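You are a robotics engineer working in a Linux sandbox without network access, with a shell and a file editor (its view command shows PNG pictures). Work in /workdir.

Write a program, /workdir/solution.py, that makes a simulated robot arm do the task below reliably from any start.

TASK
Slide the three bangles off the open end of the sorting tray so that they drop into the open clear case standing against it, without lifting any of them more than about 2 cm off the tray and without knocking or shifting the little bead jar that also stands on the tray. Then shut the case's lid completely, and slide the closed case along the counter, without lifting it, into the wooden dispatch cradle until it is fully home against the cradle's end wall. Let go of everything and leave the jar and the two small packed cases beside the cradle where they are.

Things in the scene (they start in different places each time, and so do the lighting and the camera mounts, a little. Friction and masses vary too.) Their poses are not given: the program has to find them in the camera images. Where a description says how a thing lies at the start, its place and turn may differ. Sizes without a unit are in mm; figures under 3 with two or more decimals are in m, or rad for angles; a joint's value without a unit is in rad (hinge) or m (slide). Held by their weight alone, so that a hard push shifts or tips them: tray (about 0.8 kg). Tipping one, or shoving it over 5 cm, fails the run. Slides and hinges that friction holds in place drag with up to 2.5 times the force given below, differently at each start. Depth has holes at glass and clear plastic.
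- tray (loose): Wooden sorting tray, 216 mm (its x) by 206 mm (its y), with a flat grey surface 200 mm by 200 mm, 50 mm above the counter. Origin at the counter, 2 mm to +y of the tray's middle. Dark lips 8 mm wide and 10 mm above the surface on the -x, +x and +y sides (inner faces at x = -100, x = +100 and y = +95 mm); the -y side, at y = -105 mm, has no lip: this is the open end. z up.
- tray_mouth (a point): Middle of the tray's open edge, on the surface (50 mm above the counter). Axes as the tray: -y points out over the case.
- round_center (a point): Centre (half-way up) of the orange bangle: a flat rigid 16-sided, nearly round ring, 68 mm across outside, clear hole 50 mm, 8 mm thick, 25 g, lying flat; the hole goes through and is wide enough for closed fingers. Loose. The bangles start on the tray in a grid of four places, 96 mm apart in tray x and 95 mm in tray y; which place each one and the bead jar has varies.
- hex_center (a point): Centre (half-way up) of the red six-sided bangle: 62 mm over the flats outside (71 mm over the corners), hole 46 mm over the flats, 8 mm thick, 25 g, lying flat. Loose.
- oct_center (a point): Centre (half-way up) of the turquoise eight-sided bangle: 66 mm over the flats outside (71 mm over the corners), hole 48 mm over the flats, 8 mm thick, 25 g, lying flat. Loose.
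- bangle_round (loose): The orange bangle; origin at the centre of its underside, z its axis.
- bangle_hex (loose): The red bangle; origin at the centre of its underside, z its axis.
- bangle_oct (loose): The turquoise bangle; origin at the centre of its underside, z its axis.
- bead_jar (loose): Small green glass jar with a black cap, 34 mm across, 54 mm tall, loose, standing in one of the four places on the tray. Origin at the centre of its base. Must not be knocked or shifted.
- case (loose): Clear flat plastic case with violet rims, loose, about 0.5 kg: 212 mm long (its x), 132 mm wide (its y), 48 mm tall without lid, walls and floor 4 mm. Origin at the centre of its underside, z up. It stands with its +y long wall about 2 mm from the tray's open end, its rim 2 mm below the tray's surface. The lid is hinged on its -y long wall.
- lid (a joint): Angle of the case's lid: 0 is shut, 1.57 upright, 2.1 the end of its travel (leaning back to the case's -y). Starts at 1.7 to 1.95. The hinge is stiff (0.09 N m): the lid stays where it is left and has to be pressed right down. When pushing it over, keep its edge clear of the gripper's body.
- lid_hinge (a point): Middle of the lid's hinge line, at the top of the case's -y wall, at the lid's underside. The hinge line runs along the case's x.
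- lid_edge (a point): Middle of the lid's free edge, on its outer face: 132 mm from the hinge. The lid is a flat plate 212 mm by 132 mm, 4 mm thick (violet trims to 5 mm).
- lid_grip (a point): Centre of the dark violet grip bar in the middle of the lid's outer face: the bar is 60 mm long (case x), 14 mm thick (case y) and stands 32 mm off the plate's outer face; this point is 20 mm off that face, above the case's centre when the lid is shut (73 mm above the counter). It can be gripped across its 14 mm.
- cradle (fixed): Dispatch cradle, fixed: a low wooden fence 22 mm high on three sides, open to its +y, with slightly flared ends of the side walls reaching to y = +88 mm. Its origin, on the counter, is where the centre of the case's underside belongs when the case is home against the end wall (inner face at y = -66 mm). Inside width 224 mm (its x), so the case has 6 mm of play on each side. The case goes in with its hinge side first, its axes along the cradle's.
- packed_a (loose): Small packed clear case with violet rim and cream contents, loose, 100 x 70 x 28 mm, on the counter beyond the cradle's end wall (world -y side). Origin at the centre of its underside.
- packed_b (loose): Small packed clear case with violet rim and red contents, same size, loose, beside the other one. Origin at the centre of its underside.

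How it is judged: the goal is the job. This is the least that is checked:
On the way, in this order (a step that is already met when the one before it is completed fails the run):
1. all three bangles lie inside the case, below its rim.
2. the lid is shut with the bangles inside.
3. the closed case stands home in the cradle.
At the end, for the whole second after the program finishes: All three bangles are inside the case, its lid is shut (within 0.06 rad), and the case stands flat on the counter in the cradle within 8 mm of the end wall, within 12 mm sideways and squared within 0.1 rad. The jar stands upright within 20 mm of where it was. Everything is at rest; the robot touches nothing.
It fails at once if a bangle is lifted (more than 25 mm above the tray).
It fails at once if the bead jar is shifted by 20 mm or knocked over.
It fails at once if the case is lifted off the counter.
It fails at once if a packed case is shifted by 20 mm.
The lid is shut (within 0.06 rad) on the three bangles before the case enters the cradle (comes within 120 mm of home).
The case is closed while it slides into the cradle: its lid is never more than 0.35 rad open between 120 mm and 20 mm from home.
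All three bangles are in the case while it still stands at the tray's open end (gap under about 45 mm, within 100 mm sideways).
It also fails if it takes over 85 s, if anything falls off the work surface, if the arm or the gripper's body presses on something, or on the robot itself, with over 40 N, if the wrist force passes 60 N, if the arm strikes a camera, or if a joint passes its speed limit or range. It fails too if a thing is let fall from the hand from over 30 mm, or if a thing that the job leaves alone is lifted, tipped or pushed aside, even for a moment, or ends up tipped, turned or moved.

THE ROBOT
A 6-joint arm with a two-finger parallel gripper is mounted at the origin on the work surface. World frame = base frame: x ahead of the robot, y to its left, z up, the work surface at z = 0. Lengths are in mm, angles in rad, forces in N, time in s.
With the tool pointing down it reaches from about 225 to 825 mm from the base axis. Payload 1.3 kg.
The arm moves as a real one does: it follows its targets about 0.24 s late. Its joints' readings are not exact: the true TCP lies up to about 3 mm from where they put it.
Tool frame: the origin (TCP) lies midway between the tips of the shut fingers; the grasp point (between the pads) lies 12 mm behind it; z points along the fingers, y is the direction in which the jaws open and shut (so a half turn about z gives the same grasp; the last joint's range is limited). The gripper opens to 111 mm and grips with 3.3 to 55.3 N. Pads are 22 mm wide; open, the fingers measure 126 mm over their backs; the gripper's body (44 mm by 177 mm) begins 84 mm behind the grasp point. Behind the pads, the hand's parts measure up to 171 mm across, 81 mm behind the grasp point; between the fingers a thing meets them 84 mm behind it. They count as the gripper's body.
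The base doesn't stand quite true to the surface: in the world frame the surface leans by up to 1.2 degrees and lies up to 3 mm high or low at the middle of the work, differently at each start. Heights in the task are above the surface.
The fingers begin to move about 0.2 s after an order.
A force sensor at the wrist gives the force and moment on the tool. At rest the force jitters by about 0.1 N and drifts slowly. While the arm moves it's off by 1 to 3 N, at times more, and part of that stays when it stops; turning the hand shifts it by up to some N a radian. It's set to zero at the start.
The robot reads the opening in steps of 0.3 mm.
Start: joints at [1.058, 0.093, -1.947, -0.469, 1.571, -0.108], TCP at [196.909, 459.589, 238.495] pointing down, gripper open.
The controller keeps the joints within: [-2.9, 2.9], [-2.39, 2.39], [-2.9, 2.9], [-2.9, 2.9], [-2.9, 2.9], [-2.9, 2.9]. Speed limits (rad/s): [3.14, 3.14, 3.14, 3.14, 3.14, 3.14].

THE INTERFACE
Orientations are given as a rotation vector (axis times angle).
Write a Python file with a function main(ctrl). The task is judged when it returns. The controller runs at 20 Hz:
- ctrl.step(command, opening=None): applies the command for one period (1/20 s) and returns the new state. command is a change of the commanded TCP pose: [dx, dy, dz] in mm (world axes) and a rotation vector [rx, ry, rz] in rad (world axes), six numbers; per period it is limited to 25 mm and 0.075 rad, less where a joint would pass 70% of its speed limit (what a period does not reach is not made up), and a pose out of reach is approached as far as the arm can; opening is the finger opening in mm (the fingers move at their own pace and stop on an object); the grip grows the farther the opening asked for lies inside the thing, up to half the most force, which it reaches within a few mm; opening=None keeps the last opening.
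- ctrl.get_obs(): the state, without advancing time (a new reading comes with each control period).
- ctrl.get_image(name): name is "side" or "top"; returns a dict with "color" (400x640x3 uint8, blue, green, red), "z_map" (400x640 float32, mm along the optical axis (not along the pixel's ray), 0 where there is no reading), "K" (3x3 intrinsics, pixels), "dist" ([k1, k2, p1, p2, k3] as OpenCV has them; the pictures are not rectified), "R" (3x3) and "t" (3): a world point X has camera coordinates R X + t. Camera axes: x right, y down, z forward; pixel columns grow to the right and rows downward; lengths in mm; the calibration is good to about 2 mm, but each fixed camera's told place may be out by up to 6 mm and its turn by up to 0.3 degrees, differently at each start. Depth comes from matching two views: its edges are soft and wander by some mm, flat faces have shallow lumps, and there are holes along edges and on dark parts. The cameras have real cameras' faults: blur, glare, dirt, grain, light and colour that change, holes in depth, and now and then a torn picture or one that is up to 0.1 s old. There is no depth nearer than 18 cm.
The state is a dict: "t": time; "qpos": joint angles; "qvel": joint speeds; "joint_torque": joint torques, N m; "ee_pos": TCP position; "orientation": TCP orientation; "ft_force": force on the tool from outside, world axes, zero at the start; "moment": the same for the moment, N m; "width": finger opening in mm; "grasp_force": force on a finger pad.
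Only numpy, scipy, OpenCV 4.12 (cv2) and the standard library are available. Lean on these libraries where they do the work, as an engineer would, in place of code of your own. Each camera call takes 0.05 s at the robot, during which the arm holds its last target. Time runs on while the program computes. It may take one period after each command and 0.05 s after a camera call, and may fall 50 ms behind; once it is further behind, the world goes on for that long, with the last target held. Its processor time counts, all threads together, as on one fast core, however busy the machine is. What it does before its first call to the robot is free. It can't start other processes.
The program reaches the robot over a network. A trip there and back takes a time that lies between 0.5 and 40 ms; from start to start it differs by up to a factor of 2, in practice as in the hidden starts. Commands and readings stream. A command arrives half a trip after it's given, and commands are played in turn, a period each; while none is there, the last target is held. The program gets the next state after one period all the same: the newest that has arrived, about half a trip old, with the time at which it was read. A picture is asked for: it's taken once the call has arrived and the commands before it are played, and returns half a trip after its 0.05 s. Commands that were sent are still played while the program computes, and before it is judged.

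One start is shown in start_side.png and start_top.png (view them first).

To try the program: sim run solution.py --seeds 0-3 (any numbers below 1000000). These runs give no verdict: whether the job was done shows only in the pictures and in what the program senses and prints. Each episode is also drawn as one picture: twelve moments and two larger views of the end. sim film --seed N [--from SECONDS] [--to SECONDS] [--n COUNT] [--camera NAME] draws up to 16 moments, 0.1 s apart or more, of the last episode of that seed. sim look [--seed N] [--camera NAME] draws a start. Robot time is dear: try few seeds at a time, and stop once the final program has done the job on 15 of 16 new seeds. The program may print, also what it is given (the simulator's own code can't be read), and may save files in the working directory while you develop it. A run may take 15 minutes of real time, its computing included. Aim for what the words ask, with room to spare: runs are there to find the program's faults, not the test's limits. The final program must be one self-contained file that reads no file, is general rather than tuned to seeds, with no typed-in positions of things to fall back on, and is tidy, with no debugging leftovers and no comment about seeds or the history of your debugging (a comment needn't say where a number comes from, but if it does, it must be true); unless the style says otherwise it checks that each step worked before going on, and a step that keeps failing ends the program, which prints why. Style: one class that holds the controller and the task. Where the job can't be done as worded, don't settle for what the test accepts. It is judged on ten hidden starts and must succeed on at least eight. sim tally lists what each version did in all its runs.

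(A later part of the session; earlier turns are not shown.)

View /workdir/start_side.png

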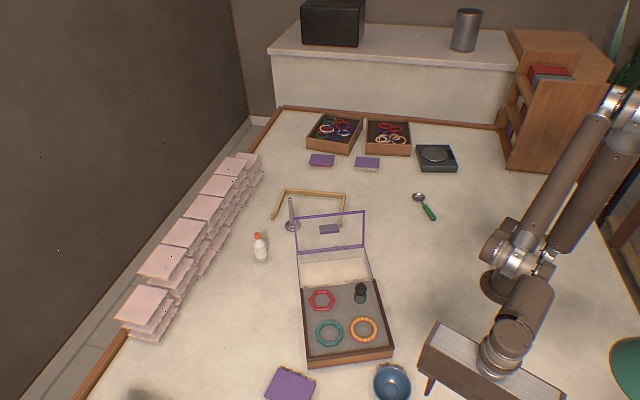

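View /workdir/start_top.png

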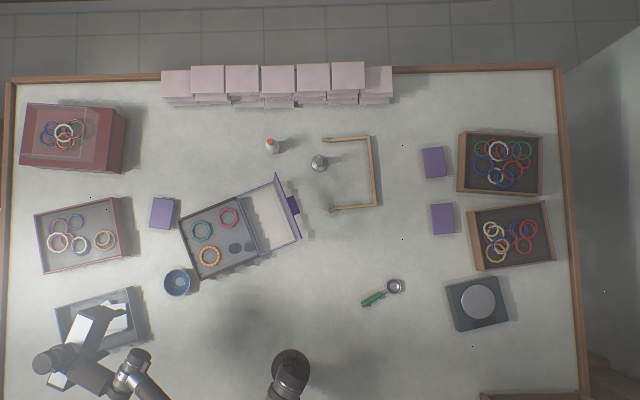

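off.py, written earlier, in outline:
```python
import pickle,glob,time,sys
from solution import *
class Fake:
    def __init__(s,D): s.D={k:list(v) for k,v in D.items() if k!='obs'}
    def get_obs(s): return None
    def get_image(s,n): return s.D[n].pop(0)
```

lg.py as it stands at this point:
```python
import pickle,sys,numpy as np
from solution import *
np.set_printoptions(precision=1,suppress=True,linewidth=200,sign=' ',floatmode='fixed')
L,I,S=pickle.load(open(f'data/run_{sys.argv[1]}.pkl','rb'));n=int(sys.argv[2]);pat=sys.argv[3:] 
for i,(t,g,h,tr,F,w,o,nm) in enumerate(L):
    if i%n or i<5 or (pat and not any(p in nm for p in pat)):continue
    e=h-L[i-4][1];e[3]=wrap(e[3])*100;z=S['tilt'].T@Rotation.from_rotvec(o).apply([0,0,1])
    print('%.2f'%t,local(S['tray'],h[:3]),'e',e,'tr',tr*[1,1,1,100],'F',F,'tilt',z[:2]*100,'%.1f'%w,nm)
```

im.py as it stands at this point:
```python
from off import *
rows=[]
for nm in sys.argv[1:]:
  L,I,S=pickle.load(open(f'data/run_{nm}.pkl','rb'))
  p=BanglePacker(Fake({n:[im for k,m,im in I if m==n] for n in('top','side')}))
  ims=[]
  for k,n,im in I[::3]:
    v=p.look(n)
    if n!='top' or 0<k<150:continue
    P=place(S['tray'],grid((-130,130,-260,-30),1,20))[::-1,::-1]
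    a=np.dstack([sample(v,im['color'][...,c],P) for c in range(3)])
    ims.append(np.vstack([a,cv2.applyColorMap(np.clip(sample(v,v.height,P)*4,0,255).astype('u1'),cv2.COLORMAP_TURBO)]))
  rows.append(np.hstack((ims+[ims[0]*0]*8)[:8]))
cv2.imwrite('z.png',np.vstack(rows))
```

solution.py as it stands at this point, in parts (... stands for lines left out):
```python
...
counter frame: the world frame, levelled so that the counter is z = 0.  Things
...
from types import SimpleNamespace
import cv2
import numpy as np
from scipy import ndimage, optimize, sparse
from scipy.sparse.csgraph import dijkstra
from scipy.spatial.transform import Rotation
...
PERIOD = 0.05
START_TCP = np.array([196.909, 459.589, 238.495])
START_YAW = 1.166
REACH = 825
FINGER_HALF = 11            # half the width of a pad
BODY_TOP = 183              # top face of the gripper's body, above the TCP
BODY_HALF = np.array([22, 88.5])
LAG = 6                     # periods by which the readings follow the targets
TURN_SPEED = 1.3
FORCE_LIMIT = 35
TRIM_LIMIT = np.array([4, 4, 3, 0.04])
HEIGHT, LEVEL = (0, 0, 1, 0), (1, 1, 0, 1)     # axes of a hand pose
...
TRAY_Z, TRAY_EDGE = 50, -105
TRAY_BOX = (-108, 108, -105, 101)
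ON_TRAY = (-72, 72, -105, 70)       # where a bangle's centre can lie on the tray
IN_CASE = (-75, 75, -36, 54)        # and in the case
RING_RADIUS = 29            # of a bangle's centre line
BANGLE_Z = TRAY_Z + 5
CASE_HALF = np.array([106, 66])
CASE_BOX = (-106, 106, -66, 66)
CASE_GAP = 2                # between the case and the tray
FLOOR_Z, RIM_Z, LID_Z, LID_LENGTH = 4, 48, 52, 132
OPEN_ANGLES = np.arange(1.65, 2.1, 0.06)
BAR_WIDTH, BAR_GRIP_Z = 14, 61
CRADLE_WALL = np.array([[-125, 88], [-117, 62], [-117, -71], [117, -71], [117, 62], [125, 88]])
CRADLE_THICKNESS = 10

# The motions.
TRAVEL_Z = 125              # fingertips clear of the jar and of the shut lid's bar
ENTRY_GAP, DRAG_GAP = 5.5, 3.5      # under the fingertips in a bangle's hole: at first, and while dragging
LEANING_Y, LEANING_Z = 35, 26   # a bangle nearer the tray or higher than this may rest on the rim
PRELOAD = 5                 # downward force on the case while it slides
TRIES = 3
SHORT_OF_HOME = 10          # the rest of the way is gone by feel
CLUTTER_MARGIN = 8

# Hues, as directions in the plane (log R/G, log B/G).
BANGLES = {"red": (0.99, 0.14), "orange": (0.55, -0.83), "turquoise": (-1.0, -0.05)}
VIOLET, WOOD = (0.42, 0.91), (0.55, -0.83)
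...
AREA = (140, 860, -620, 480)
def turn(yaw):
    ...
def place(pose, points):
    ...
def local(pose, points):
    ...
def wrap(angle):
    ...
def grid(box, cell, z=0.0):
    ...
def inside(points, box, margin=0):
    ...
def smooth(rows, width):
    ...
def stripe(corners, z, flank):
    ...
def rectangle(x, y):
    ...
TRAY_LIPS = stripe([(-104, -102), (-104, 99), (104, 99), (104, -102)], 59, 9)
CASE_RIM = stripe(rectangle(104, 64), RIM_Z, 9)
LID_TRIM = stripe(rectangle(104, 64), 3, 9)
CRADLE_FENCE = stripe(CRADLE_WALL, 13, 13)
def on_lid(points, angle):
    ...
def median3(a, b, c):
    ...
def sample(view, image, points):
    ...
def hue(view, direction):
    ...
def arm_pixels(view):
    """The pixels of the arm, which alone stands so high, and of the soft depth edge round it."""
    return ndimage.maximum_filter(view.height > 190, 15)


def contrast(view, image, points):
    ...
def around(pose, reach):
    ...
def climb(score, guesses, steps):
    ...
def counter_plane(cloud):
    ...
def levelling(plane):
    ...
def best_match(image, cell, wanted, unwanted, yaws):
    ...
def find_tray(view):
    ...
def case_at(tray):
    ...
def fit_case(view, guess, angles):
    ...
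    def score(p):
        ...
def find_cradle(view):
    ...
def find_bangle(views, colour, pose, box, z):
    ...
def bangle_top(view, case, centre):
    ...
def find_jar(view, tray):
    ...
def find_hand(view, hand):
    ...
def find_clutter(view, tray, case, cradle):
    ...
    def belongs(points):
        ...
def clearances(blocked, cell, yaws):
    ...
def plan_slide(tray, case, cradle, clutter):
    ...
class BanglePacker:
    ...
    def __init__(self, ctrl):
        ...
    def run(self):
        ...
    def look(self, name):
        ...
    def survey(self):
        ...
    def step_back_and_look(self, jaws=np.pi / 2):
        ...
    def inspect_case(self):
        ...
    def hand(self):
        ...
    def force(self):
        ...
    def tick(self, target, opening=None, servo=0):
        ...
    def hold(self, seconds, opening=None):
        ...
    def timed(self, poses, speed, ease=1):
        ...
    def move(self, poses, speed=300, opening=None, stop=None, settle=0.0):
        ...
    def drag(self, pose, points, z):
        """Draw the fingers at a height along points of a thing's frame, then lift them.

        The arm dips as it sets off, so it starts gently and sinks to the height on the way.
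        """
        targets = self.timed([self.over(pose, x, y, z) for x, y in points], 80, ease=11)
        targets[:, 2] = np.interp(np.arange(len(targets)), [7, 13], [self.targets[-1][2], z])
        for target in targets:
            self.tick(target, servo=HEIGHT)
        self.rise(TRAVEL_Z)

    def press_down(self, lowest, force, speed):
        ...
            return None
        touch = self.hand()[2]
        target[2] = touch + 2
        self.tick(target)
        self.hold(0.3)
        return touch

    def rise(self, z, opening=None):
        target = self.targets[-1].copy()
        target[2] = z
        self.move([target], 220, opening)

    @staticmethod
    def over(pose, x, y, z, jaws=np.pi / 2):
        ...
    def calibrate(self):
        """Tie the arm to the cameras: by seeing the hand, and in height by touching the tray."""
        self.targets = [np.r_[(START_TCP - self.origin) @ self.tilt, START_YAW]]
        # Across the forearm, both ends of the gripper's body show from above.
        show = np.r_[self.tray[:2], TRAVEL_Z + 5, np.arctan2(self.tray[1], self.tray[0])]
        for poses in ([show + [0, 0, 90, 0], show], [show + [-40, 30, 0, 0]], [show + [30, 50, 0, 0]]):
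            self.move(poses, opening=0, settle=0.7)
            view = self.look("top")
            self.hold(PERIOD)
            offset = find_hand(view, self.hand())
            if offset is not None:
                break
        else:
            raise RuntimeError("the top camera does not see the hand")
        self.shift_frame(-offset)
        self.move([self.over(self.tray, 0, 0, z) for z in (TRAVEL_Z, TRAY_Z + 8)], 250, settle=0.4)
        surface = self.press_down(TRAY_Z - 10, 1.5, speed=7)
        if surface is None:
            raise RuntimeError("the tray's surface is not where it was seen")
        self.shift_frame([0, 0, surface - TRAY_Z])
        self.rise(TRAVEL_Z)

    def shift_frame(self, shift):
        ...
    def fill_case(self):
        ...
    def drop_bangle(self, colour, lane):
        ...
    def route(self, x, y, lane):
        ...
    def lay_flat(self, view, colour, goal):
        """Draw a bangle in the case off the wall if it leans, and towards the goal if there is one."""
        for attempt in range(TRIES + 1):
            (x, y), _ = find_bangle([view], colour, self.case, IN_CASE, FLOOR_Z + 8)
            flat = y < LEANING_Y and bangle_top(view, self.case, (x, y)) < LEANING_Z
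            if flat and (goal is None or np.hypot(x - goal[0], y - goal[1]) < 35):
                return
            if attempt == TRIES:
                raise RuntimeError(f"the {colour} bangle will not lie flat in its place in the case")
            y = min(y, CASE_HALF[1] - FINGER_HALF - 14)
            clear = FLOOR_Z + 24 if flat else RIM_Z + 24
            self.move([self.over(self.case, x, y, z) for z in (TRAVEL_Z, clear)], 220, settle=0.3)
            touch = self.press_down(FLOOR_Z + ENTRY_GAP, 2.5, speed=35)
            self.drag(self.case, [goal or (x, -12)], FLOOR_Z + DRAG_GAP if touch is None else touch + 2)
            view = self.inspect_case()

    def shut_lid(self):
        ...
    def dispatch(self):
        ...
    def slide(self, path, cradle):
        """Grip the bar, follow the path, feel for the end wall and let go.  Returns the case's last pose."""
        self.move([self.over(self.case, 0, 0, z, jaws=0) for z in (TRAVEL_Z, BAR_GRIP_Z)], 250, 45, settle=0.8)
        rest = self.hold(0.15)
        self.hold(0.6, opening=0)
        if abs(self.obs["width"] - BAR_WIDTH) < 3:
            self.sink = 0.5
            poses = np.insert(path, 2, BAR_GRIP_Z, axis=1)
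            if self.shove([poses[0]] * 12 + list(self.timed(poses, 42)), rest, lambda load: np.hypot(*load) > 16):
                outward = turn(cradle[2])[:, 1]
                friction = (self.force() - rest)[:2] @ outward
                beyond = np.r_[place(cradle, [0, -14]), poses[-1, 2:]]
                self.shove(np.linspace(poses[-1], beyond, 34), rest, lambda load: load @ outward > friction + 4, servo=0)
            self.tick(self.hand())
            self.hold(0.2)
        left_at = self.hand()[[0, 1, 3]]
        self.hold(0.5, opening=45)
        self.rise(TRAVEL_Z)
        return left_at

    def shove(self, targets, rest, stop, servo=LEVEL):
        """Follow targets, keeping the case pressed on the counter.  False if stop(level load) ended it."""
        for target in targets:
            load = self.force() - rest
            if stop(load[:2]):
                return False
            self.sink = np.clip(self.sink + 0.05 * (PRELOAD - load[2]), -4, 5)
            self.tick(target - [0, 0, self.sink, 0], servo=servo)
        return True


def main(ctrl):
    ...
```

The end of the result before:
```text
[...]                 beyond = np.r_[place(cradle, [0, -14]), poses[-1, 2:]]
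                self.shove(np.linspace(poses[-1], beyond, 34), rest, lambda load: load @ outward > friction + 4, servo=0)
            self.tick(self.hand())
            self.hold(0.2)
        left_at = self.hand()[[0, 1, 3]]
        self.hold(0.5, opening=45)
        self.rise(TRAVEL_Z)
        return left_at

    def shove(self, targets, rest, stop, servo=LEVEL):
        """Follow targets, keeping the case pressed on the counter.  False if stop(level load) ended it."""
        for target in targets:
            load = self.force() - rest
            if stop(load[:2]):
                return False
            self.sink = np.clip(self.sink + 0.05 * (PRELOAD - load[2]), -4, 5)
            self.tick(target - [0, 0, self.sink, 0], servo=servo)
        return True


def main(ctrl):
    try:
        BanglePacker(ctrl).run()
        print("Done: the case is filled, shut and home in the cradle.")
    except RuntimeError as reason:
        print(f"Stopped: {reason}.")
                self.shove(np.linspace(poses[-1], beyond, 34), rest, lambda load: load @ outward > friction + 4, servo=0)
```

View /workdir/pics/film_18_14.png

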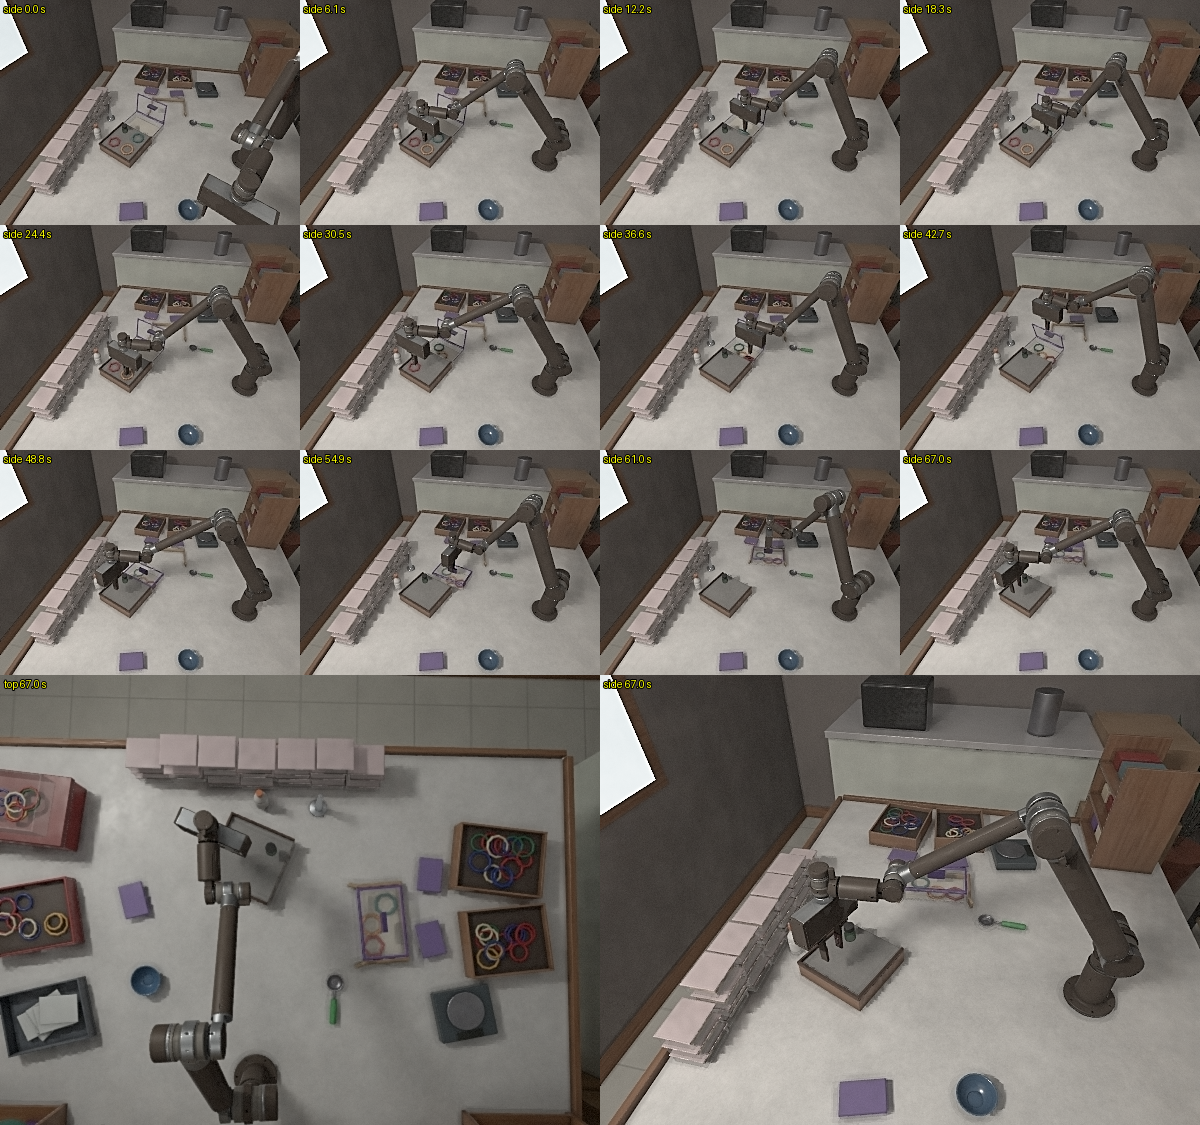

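```bash
cd /workdir; python3 - <<'E'
import pickle,numpy as np,itertools
np.set_printoptions(precision=1,suppress=True,linewidth=220)
for n in('625_22','644_40','611_59'):
    L,I,S=pickle.load(open(f'data/run_{n}.pkl','rb'))
    for k,g in itertools.groupby(L,key=lambda r:r[-1]):
        g=list(g)
        if k.endswith('bangle/drag'):
            h=np.array([r[2] for r in g]);t=np.array([r[1] for r in g])
            print(n);print(' z',h[::2,2]);print(' r',np.hypot(*h[::2,:2].T).round().astype(int));print(' d',np.r_[0,np.cumsum(np.hypot(*np.diff(h[::2,:2],axis=0).T))].round().astype(int))
E
```

```text
625_22
 z [56.1 55.7 55.4 55.3 55.1 54.9 54.6 53.9 52.7 51.3 49.9 51.3 53.5 55.  55.2 54.7 54.4 54.2 54.1 54.1 54.1]
 r [653 653 653 653 653 653 652 651 650 648 646 644 643 642 641 640 639 638 637 637 636]
 d [  0   0   0   1   3   7  12  16  24  32  40  50  58  64  71  79  87  96 104 109 113]
625_22
 z [56.  55.7 55.4 54.8 53.4 51.3 49.6 52.2 55.  56.1 55.8 54.8 54.3 54.2 54.2 54.3 54.2 54.1 54.  53.9 53.9 53.8 53.8 53.8 53.8 53.7 53.6 53.6 53.6 53.6 53.5 53.5 53.5 53.5 53.5]
 r [693 693 693 693 691 689 685 683 680 677 673 670 666 663 659 656 653 650 646 642 637 632 625 619 613 607 602 599 597 595 594 593 592 591 591]
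 d [  0   0   1   2   4   8  13  18  26  34  42  50  58  66  74  81  89  97 105 113 121 129 137 145 152 160 168 176 183 191 199 207 214 219 222]
625_22
 z [56.  55.7 55.2 54.2 53.2 54.5 55.3 55.2 54.6 54.1 53.8 53.7 53.6 53.6 53.6 53.6 53.6 53.6 53.7 53.7 53.7 53.8 51.2 49.9 50.5 53.4 55.1 55.2 54.7 54.2 54.  54.  54.1 53.9 53.9 53.8 53.8 53.7 53.7 53.6 53.6 53.7 53.6
 53.6 53.6 53.6]
 r [599 599 599 598 599 603 609 615 621 628 635 642 649 656 663 671 678 685 691 694 694 694 691 687 684 682 680 677 675 673 671 669 667 665 663 661 660 658 657 656 654 653 652 652 651 650]
 d [  0   0   0   0   2   6  12  19  26  34  42  50  58  66  74  82  90  98 105 110 117 124 132 142 151 158 163 171 179 188 196 204 212 220 228 236 244 252 260 268 276 284 292 299 307 310]
644_40
 z [56.  55.7 55.4 55.2 54.7 53.8 52.7 51.3 51.8 53.8 54.9 55.1 54.7 54.3 54.1 54.  54.1 54.  53.9 53.9 53.8]
 r [583 583 583 583 582 581 580 578 575 574 571 569 567 564 562 560 558 556 555 553 552]
 d [  0   0   0   1   4   7  12  18  25  33  41  48  56  64  72  80  88  95 103 109 114]
644_40
 z [56.  55.7 55.5 55.  53.9 52.2 50.4 52.2 54.5 55.7 55.5 54.8 54.2 54.1 54.1 54.1 54.1 54.  53.9 53.8 53.8 53.7 56.4 57.2 55.2 53.1 52.3 52.5 52.7 52.5 52.3 49.8 50.7 52.8 54.3 54.6]
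 r [627 627 627 626 625 623 620 618 615 612 609 605 602 599 596 593 590 587 585 583 582 582 586 591 595 598 602 605 605 605 604 601 599 598 597 596]
 d [  0   0   0   1   2   5  11  19  27  35  43  51  60  68  75  83  90  98 106 114 121 128 136 144 152 160 168 175 182 190 198 206 213 220 226 229]
644_40
 z [56.  55.8 55.4 54.1 51.4 49.9 51.3 54.8 56.4 56.2 55.4 54.5 54.3 54.3 54.4 54.3 54.1 54.  53.9 53.9 53.9 53.7 53.7 53.6 53.6 53.6 53.7 53.6 53.6 53.6 53.6 53.6 53.5 53.5 53.5 53.5 53.5 53.5 53.4 53.4 53.5 53.6 53.5
 53.5 53.5 53.5]
 r [706 706 706 705 702 698 694 689 683 676 669 662 655 648 641 634 627 620 614 609 604 600 596 592 588 585 581 578 575 571 568 565 562 559 556 554 551 549 546 544 542 540 538 536 535 534]
 d [  0   0   0   2   5   9  14  19  26  34  41  49  57  65  73  81  89  97 103 108 113 123 135 147 156 161 168 176 183 191 199 207 215 223 231 239 247 255 263 271 279 287 295 302 307 310]
611_59
 z [56.  55.7 55.4 55.3 55.3 55.2 55.2 54.9 54.3 53.7 53.5 53.2 53.1 52.9 52.6 52.3 52.9 53.7 54.  53.9 53.8 53.7]
 r [562 562 562 562 562 562 562 563 563 562 562 562 562 562 562 562 564 565 566 567 568 568]
 d [  0   0   0   1   3   7  12  17  24  32  40  48  56  63  71  79  87  95 103 110 115 118]
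611_59
 z [56.  55.7 55.4 55.3 55.  54.5 54.1 53.4 52.9 52.2 51.6 52.5 53.9 54.6 54.7 54.7 54.7 54.8 54.7 55.2 55.9 54.7 53.4 52.8 52.8 53.  53.2 53.3 53.3 53.3 53.3 53.3 53.4 53.4]
 r [574 574 574 574 573 573 572 571 571 570 569 569 569 569 569 569 569 569 569 570 576 581 586 591 597 602 606 608 609 610 611 612 612 613]
 d [  0   0   0   0   1   3   6  16  26  35  43  51  59  66  74  82  89  97 105 113 122 130 138 145 153 161 168 176 184 192 200 208 217 218]
611_59
 z [56.  55.8 55.4 54.1 51.5 50.2 52.  55.1 56.3 56.  55.1 54.5 54.2 54.3 54.3 54.2 54.  53.9 53.9 53.8 53.8 53.7 53.6 53.6 53.6 53.6 53.5 53.6 53.6 53.6 53.5 53.5 53.5 53.5 53.5 53.4 53.4 53.4 53.3 53.3 54.  55.1 56.1
 55.7 53.9 52.7]
 r [668 668 667 666 663 659 654 649 642 635 627 619 611 604 596 588 580 572 565 560 557 554 553 551 550 549 548 548 547 546 546 546 546 545 546 546 546 546 546 546 547 549 550 551 551 552]
 d [  0   0   1   2   5   9  14  19  26  33  41  49  57  65  73  81  89  97 104 109 113 123 134 143 152 160 168 175 182 190 198 206 214 222 230 238 245 253 261 269 277 285 293 302 306 309]
```

```bash
cd /workdir; python3 - <<'E'
s=open('solution.py').read()
def rep(a,b):
    global s
    assert a in s,a
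    s=s.replace(a,b)
rep("ENTRY_GAP, DRAG_GAP = 5.5, 3.5      # under the fingertips in a bangle's hole: at first, and while dragging\n","ENTRY_GAP = 5.5             # under the fingertips as they enter a bangle's hole\nDRAG_GAP = 3                # and while they drag it\n")
rep("LEANING_Y, LEANING_Z = 35, 26   # a bangle nearer the tray or higher than this may rest on the rim\n","LEANING_Y = 35              # a bangle in the case that is nearer the tray than this\nLEANING_Z = 26              # or reaches higher than this may rest on the rim\n")
rep("PRELOAD = 5 ","PRELOAD = 6 ")
rep("The pixels of the arm, which alone stands so high, and of the soft depth edge round it.","The pixels of the arm (all that is higher than the open lid) and of the soft depth edge round it.")
rep("def rise(self, z, opening=None):","def rise(self):")
rep("        target[2] = z\n        self.move([target], 220, opening)","        target[2] = TRAVEL_Z\n        self.move([target], 220)")
rep("self.rise(TRAVEL_Z)","self.rise()")
rep('''            if self.shove([poses[0]] * 12 + list(self.timed(poses, 42)), rest, lambda load: np.hypot(*load) > 16):
''','''            way = [poses[0]] * 12 + list(self.timed(poses, 42))     # the preload builds up first
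            if self.shove(way, rest, lambda load: np.hypot(*load) > 16, servo=LEVEL):
''')
rep('''                self.shove(np.linspace(poses[-1], beyond, 34), rest, lambda load: load @ outward > friction + 4, servo=0)''','''                self.shove(np.linspace(poses[-1], beyond, 34), rest, lambda load: load @ outward > friction + 4)''')
rep("def shove(self, targets, rest, stop, servo=LEVEL):","def shove(self, targets, rest, stop, servo=0):")
rep("            if flat and (goal is None","            if flat and (goal is None")
rep('''            y = min(y, CASE_HALF[1] - FINGER_HALF - 14)
''','''            y = min(y, CASE_HALF[1] - FINGER_HALF - 14)     # the fingers keep clear of the wall
''')
open('solution.py','w').write(s)
E
awk 'length>120' solution.py; sim run solution.py --seeds 1000-1007; sim tally | tail -2
```

```text
seed 1000: ran (66.63 s, 0.8 s of it while the program computed)
  peaks (forces smoothed over 0.04 s; joint_speed as a share of its limit): {'wrist_N': 17.2, 'joint_speed': 0.46}
  printed:
    Done: the case is filled, shut and home in the cradle.
seed 1001: ran (68.44 s, 0.78 s of it while the program computed)
  peaks (forces smoothed over 0.04 s; joint_speed as a share of its limit): {'wrist_N': 14.0, 'joint_speed': 0.45}
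  printed:
    Done: the case is filled, shut and home in the cradle.
seed 1002: ran (64.13 s, 0.76 s of it while the program computed)
  peaks (forces smoothed over 0.04 s; joint_speed as a share of its limit): {'wrist_N': 17.01, 'joint_speed': 0.43}
  printed:
    Done: the case is filled, shut and home in the cradle.
seed 1003: ran (65.96 s, 0.72 s of it while the program computed)
  peaks (forces smoothed over 0.04 s; joint_speed as a share of its limit): {'wrist_N': 16.19, 'joint_speed': 0.47}
  printed:
    Done: the case is filled, shut and home in the cradle.
seed 1004: ran (51.04 s, 0.76 s of it while the program computed)
  peaks (forces smoothed over 0.04 s; joint_speed as a share of its limit): {'wrist_N': 7.38, 'joint_speed': 0.45}
  printed:
    Stopped: the case is filled and shut, but it has no way into the cradle without moving a thing that is to be left alone.
seed 1005: ran (79.63 s, 0.77 s of it while the program computed)
  peaks (forces smoothed over 0.04 s; joint_speed as a share of its limit): {'wrist_N': 15.93, 'joint_speed': 0.44}
  printed:
    Done: the case is filled, shut and home in the cradle.
seed 1006: ran (40.98 s, 0.23 s of it while the program computed)
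  peaks (forces smoothed over 0.04 s; joint_speed as a share of its limit): {'wrist_N': 6.77, 'joint_speed': 0.4}
  printed:
    Stopped: the red bangle will not lie flat in its place in the case.
seed 1007: ran (61.85 s, 0.71 s of it while the program computed)
  peaks (forces smoothed over 0.04 s; joint_speed as a share of its limit): {'wrist_N': 13.95, 'joint_speed': 0.45}
  printed:
    Done: the case is filled, shut and home in the cradle.
seed 1000 drawn, picture: /workdir/pics/film_26_1000.png
seed 1001 drawn, picture: /workdir/pics/film_26_1001.png
seed 1002 drawn, picture: /workdir/pics/film_26_1002.png
seed 1003 drawn, picture: /workdir/pics/film_26_1003.png
seed 1004 drawn, picture: /workdir/pics/film_26_1004.png
seed 1005 drawn, picture: /workdir/pics/film_26_1005.png
seed 1006 drawn, picture: /workdir/pics/film_26_1006.png
seed 1007 drawn, picture: /workdir/pics/film_26_1007.png
8 run
version 7, dev.py: 4 runs, on seeds 2,8,14,22; peak wrist force 16 N, highest fall 9 mm, largest shift of a thing to be left alone 1 mm
version 8, solution.py as it stands: 8 runs, on seeds 1000-1007; peak wrist force 17 N, highest fall 9 mm, largest shift of a thing to be left alone 1 mm
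```

```bash
cd /workdir; cat solution.py wrap.txt > dev.py; sim run dev.py --seeds 1005,1006; python3 -c "
import cv2,numpy as np
I=[cv2.imread(f'pics/film_26_{s}.png')[760:1020,120:500] for s in range(1000,1008)]
cv2.imwrite('z2.png',cv2.resize(np.vstack([np.hstack(I[:4]),np.hstack(I[4:])]),None,fx=1.25,fy=1.25))"
```

View /workdir/z2.png

```text
seed 1005: ran (79.32 s, 0.8 s of it while the program computed)
  peaks (forces smoothed over 0.04 s; joint_speed as a share of its limit): {'wrist_N': 15.97, 'joint_speed': 0.44}
  printed:
    case [   4.4 -172.7]; touch 52.7; case [   5.  -173.6]; ring [27. 34.] 13; case [   3.7 -174. ]; ring [  3. -21.] 13; case [   3.5 -174.4]; touch 15.0; case [   4.  -174.9]; touch 13.1; case [   4.5 -174.5]; ring [-56.  30.] 12; case [   4.7 -173. ]; ring [45. 30.] 12; touch 52.6; case [ 91.1 298.4]; case [-0.   0.8]; Done: the case is filled, shut and home in the cradle.
    log 618_183 origin [4.3 3.3 0. ] jar [-44.47652343  43.01632571]
seed 1006: ran (40.95 s, 0.25 s of it while the program computed)
  peaks (forces smoothed over 0.04 s; joint_speed as a share of its limit): {'wrist_N': 7.07, 'joint_speed': 0.4}
  printed:
    case [   0.8 -169.1]; touch 51.6; case [   0.6 -173.2]; touch 13.2; case [   0.5 -173.1]; touch 13.9; case [   0.7 -173. ]; touch 13.8; case [   0.5 -173. ]; Stopped: the red bangle will not lie flat in its place in the case.
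    log 596_149 origin [ 3.1  0.3 -5.7] jar [-55.23687851  37.24677041]
seed 1005 drawn, picture: /workdir/pics/film_28_1005.png
seed 1006 drawn, picture: /workdir/pics/film_28_1006.png
2 run
```

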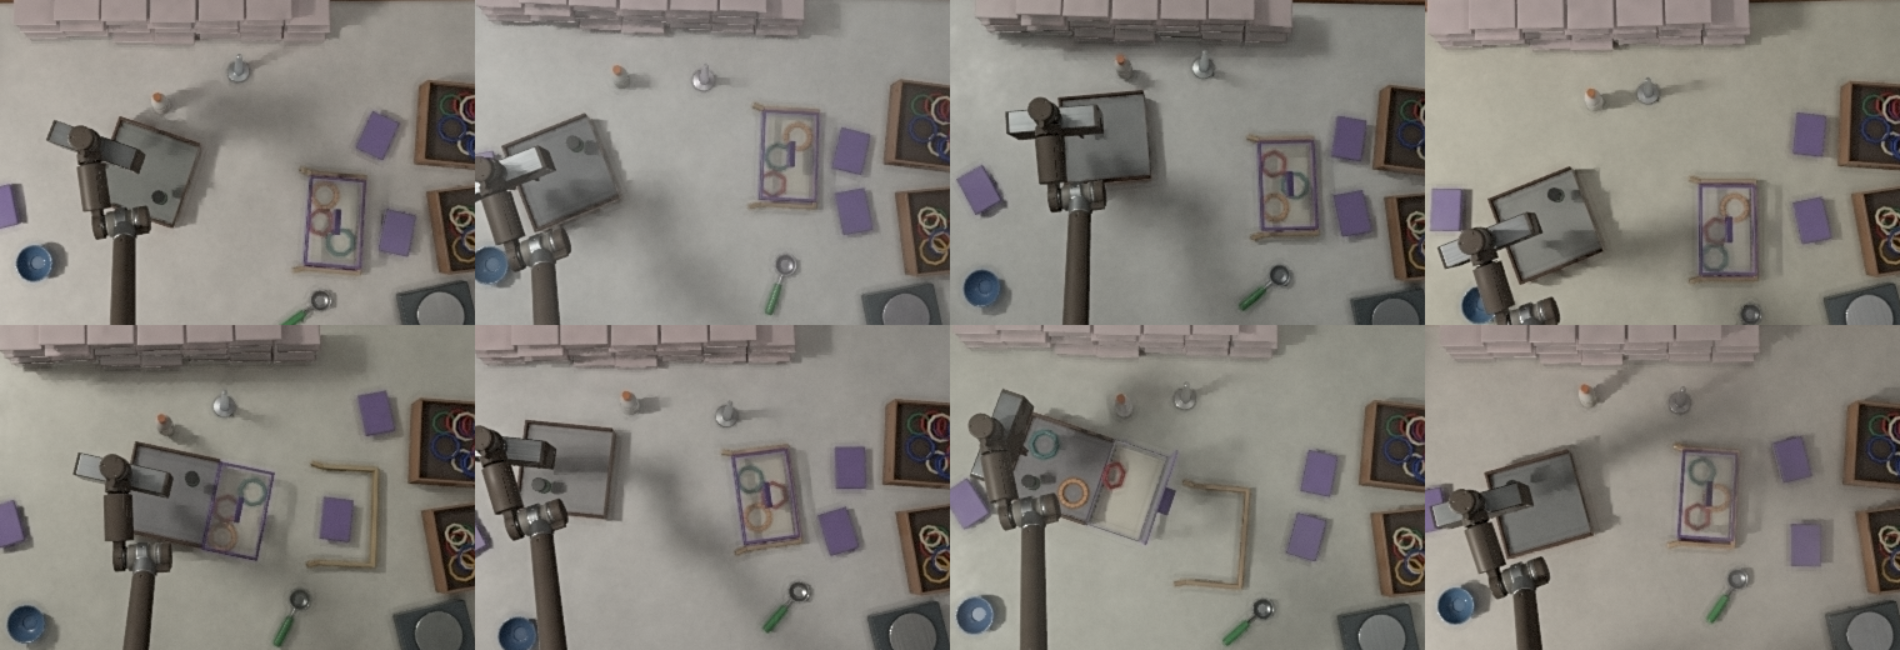

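```bash
cd /workdir; cat > im2.py <<'E'
from off import *
rows=[]
for nm,idx in (('596_149',(2,3,4,5)),('618_183',(2,4,5,6))):
  L,I,S=pickle.load(open(f'data/run_{nm}.pkl','rb'))
  p=BanglePacker(Fake({n:[im for k,m,im in I if m==n] for n in('top','side')}))
  ims=[];j=-1
  for k,n,im in I[::3]:
    v=p.look(n)
    if n!='top':continue
    j+=1
    if j not in idx:continue
    c,_=fit_case(v,case_at(S['tray']),OPEN_ANGLES)
    P=place(c,grid((-110,110,-70,90),.4,12))[::-1,::-1]
    a=np.dstack([sample(v,im['color'][...,q],P) for q in range(3)]).copy()
    for y in(62,41,30):cv2.line(a,(int((90-y)/.4),0),(int((90-y)/.4),20),(0,255,0))
    ims.append(a);print(nm,j,local(c,-v.t@v.R),[(find_bangle([v],col,c,IN_CASE,12)) for col in BANGLES][0 if nm[0]=='5' or j==2 else 1])
  rows.append(np.hstack(ims))
cv2.imwrite('z.png',np.vstack(rows))
E
python3 im2.py; python3 lg.py 596_149 2 lay_flat/press lay_flat/drag| cut -c1-120 | sed -n 12,45p
```

View /workdir/z.png

```text
596_149 2 [ -83.51 -133.53 1311.01] (array([49.5, 46.5]), np.float32(0.16022402))
596_149 3 [ -83.62 -133.43 1311.01] (array([40.5, 45. ]), np.float32(0.17167167))
596_149 4 [ -83.56 -133.74 1311.01] (array([33. , 43.5]), np.float32(0.18717399))
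596_149 5 [ -83.54 -133.91 1311.01] (array([25.5, 42. ]), np.float32(0.30050546))
618_183 2 [-152.72 -145.74 1315.13] (array([27., 33.]), np.float32(0.31421757))
618_183 4 [-152.58 -145.23 1315.13] (array([-54. ,  46.5]), np.float32(0.17643356))
618_183 5 [-152.49 -146.26 1315.13] (array([-54.,  45.]), np.float32(0.18589252))
618_183 6 [-152.72 -145.22 1315.13] (array([-57. ,  28.5]), np.float32(0.224852))
20.08 [  18.5 -175.3   16.2] e [ 2.0  1.4  1.0 -0.0] tr [ 0.0  0.0  1.2  0.0] F [-0.1  0.2 -0.3] tilt [-0.0  0.1] 0.3 fi
20.18 [  13.8 -181.7   16.1] e [ 2.1  1.4  0.9 -0.0] tr [ 0.0  0.0  1.1  0.0] F [ 0.2 -0.3 -0.3] tilt [-0.0  0.0] 0.3 fi
20.28 [   9.4 -187.9   16.0] e [ 2.3  1.5  0.8 -0.0] tr [ 0.0  0.0  0.9  0.0] F [-0.2  0.1  0.3] tilt [ 0.0  0.0] 0.3 fi
20.38 [   5.3 -193.5   16.0] e [ 2.4  1.4  0.7 -0.0] tr [ 0.0  0.0  0.8  0.0] F [ 0.4  0.2  0.0] tilt [ 0.0 -0.0] 0.3 fi
20.48 [   2.0 -198.4   15.9] e [ 2.1  0.9  0.6 -0.0] tr [ 0.0  0.0  0.7  0.0] F [ 0.0  0.2 -0.2] tilt [-0.0 -0.2] 0.3 fi
20.58 [  -0.5 -202.6   15.8] e [ 1.7  0.1  0.5 -0.0] tr [ 0.0  0.0  0.6  0.0] F [-0.5 -0.1 -0.2] tilt [-0.1 -0.5] 0.3 fi
20.68 [  -2.3 -205.4   15.7] e [ 1.2 -0.5  0.5 -0.0] tr [ 0.0  0.0  0.5  0.0] F [-0.0  0.0 -0.2] tilt [-0.1 -0.7] 0.3 fi
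20.78 [  -3.5 -206.5   15.8] e [ 0.6 -0.6  0.6 -0.0] tr [ 0.0  0.0  0.4  0.0] F [ 0.1 -0.2 -0.3] tilt [-0.2 -0.6] 0.3 fi
20.88 [  -3.2 -206.5   19.1] e [ 1.0 -0.6  2.3  0.0] tr [ 0.0  0.0  0.4  0.0] F [ 0.7  0.1 -0.4] tilt [ 0.2 -0.4] 0.3 fi
20.98 [  -4.7 -206.6   25.5] e [-0.5 -0.2  0.9  0.0] tr [ 0.0  0.0  0.3  0.0] F [ 0.1  0.0 -0.8] tilt [-0.1 -0.2] 0.3 fi
21.08 [  -7.1 -206.9   36.6] e [-2.9  0.2 -2.1  0.0] tr [ 0.0  0.0  0.3  0.0] F [-0.5 -0.3 -0.5] tilt [-0.6 -0.1] 0.3 fi
21.18 [  -7.8 -207.0   53.1] e [-3.6  0.3 -6.1  0.0] tr [ 0.0  0.0  0.2  0.0] F [-0.1  0.1 -0.1] tilt [-0.7 -0.1] 0.3 fi
21.28 [  -7.1 -206.9   72.9] e [-2.9  0.2 -8.2  0.0] tr [ 0.0  0.0  0.2  0.0] F [ 0.0  0.3  0.3] tilt [-0.5 -0.1] 0.3 fi
21.38 [  -6.8 -206.9   91.5] e [ -2.6   0.1 -10.0   0.0] tr [ 0.0  0.0  0.2  0.0] F [-0.2 -0.0  0.5] tilt [-0.4 -0.1] 0.
27.36 [  43.0 -133.4   13.5] e [ 1.5 -2.0 -2.3 -0.1] tr [ 0.0  0.0  0.2  0.0] F [ 0.1 -0.4  6.8] tilt [ 0.4 -0.5] 0.3 fi
27.46 [  42.9 -133.5   13.5] e [ 1.4 -2.0 -2.3 -0.1] tr [ 0.0  0.0  0.6  0.0] F [ 1.3 -0.1  5.8] tilt [ 0.4 -0.5] 0.3 fi
27.56 [  42.4 -133.5   13.7] e [ 1.0 -1.9 -2.2 -0.1] tr [ 0.0  0.0  0.9  0.0] F [ 1.4 -0.1  4.6] tilt [ 0.2 -0.5] 0.3 fi
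27.66 [  40.7 -133.6   13.9] e [ 0.3 -0.7 -2.0 -0.1] tr [ 0.0  0.0  1.3  0.0] F [ 0.9 -0.7  2.5] tilt [-0.1 -0.3] 0.3 fi
27.76 [  37.6 -134.0   14.0] e [-0.9  1.5 -1.8  0.2] tr [ 0.0  0.0  1.6  0.0] F [ 0.6  0.0  1.4] tilt [-0.5  0.1] 0.3 fi
27.86 [  34.0 -135.4   14.2] e [-1.8  3.8 -1.6  0.2] tr [ 0.0  0.0  1.9  0.0] F [ 0.5 -0.1  0.2] tilt [-0.9  1.0] 0.3 fi
27.96 [  31.7 -140.5   15.2] e [-1.5  3.2 -0.6  0.1] tr [ 0.0  0.0  2.1  0.0] F [ 0.5  0.2 -0.4] tilt [-0.8  0.7] 0.3 fi
28.06 [  29.7 -146.6   16.8] e [-0.1  2.4  1.0  0.1] tr [ 0.0  0.0  2.1  0.0] F [ 0.2  0.2  0.2] tilt [-0.4  0.4] 0.3 fi
28.16 [  26.7 -153.3   17.5] e [ 0.9  2.1  1.7  0.0] tr [ 0.0  0.0  1.9  0.0] F [ 0.3  0.2  0.5] tilt [-0.2  0.3] 0.3 fi
28.26 [  23.2 -160.2   17.4] e [ 1.4  1.8  1.6 -0.0] tr [ 0.0  0.0  1.7  0.0] F [-0.0  0.2  0.3] tilt [-0.1  0.2] 0.3 fi
28.36 [  19.3 -166.9   17.1] e [ 1.7  1.7  1.3 -0.0] tr [ 0.0  0.0  1.4  0.0] F [-0.1  0.0 -0.3] tilt [-0.1  0.1] 0.3 fi
28.46 [  15.4 -173.7   16.8] e [ 1.8  1.6  1.0 -0.0] tr [ 0.0  0.0  1.2  0.0] F [ 0.3  0.3 -0.6] tilt [-0.0  0.1] 0.3 fi
28.56 [  11.4 -180.5   16.7] e [ 1.9  1.5  0.9 -0.0] tr [ 0.0  0.0  1.1  0.0] F [-0.4 -0.2 -0.1] tilt [-0.0  0.0] 0.3 fi
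28.66 [   7.5 -186.9   16.7] e [ 2.1  1.7  0.8 -0.0] tr [ 0.0  0.0  0.9  0.0] F [ 0.6 -0.1  0.1] tilt [ 0.0  0.0] 0.3 fi
28.76 [   4.0 -192.9   16.6] e [ 2.2  1.5  0.7 -0.0] tr [ 0.0  0.0  0.8  0.0] F [-0.1  0.3  0.1] tilt [ 0.0 -0.1] 0.3 fi
28.86 [   1.1 -198.1   16.5] e [ 1.9  0.9  0.6 -0.0] tr [ 0.0  0.0  0.7  0.0] F [-0.2 -0.2  0.0] tilt [-0.0 -0.3] 0.3 fi
28.96 [  -1.0 -202.5   16.4] e [ 1.5  0.0  0.6 -0.0] tr [ 0.0  0.0  0.6  0.0] F [-0.2  0.2  0.2] tilt [-0.1 -0.6] 0.3 fi
29.06 [  -2.5 -205.4   16.3] e [ 1.1 -0.7  0.5 -0.0] tr [ 0.0  0.0  0.5  0.0] F [-0.0  0.1 -0.2] tilt [-0.1 -0.8] 0.3 fi
29.16 [  -3.6 -206.1   16.5] e [ 0.6 -0.3  0.6 -0.0] tr [ 0.0  0.0  0.4  0.0] F [ 0.1  0.2 -0.3] tilt [-0.1 -0.5] 0.3 fi
29.26 [  -3.3 -206.2   19.8] e [ 1.0 -0.4  2.3  0.0] tr [ 0.0  0.0  0.4  0.0] F [ 0.2  0.2 -0.1] tilt [ 0.2 -0.4] 0.3 fi
```

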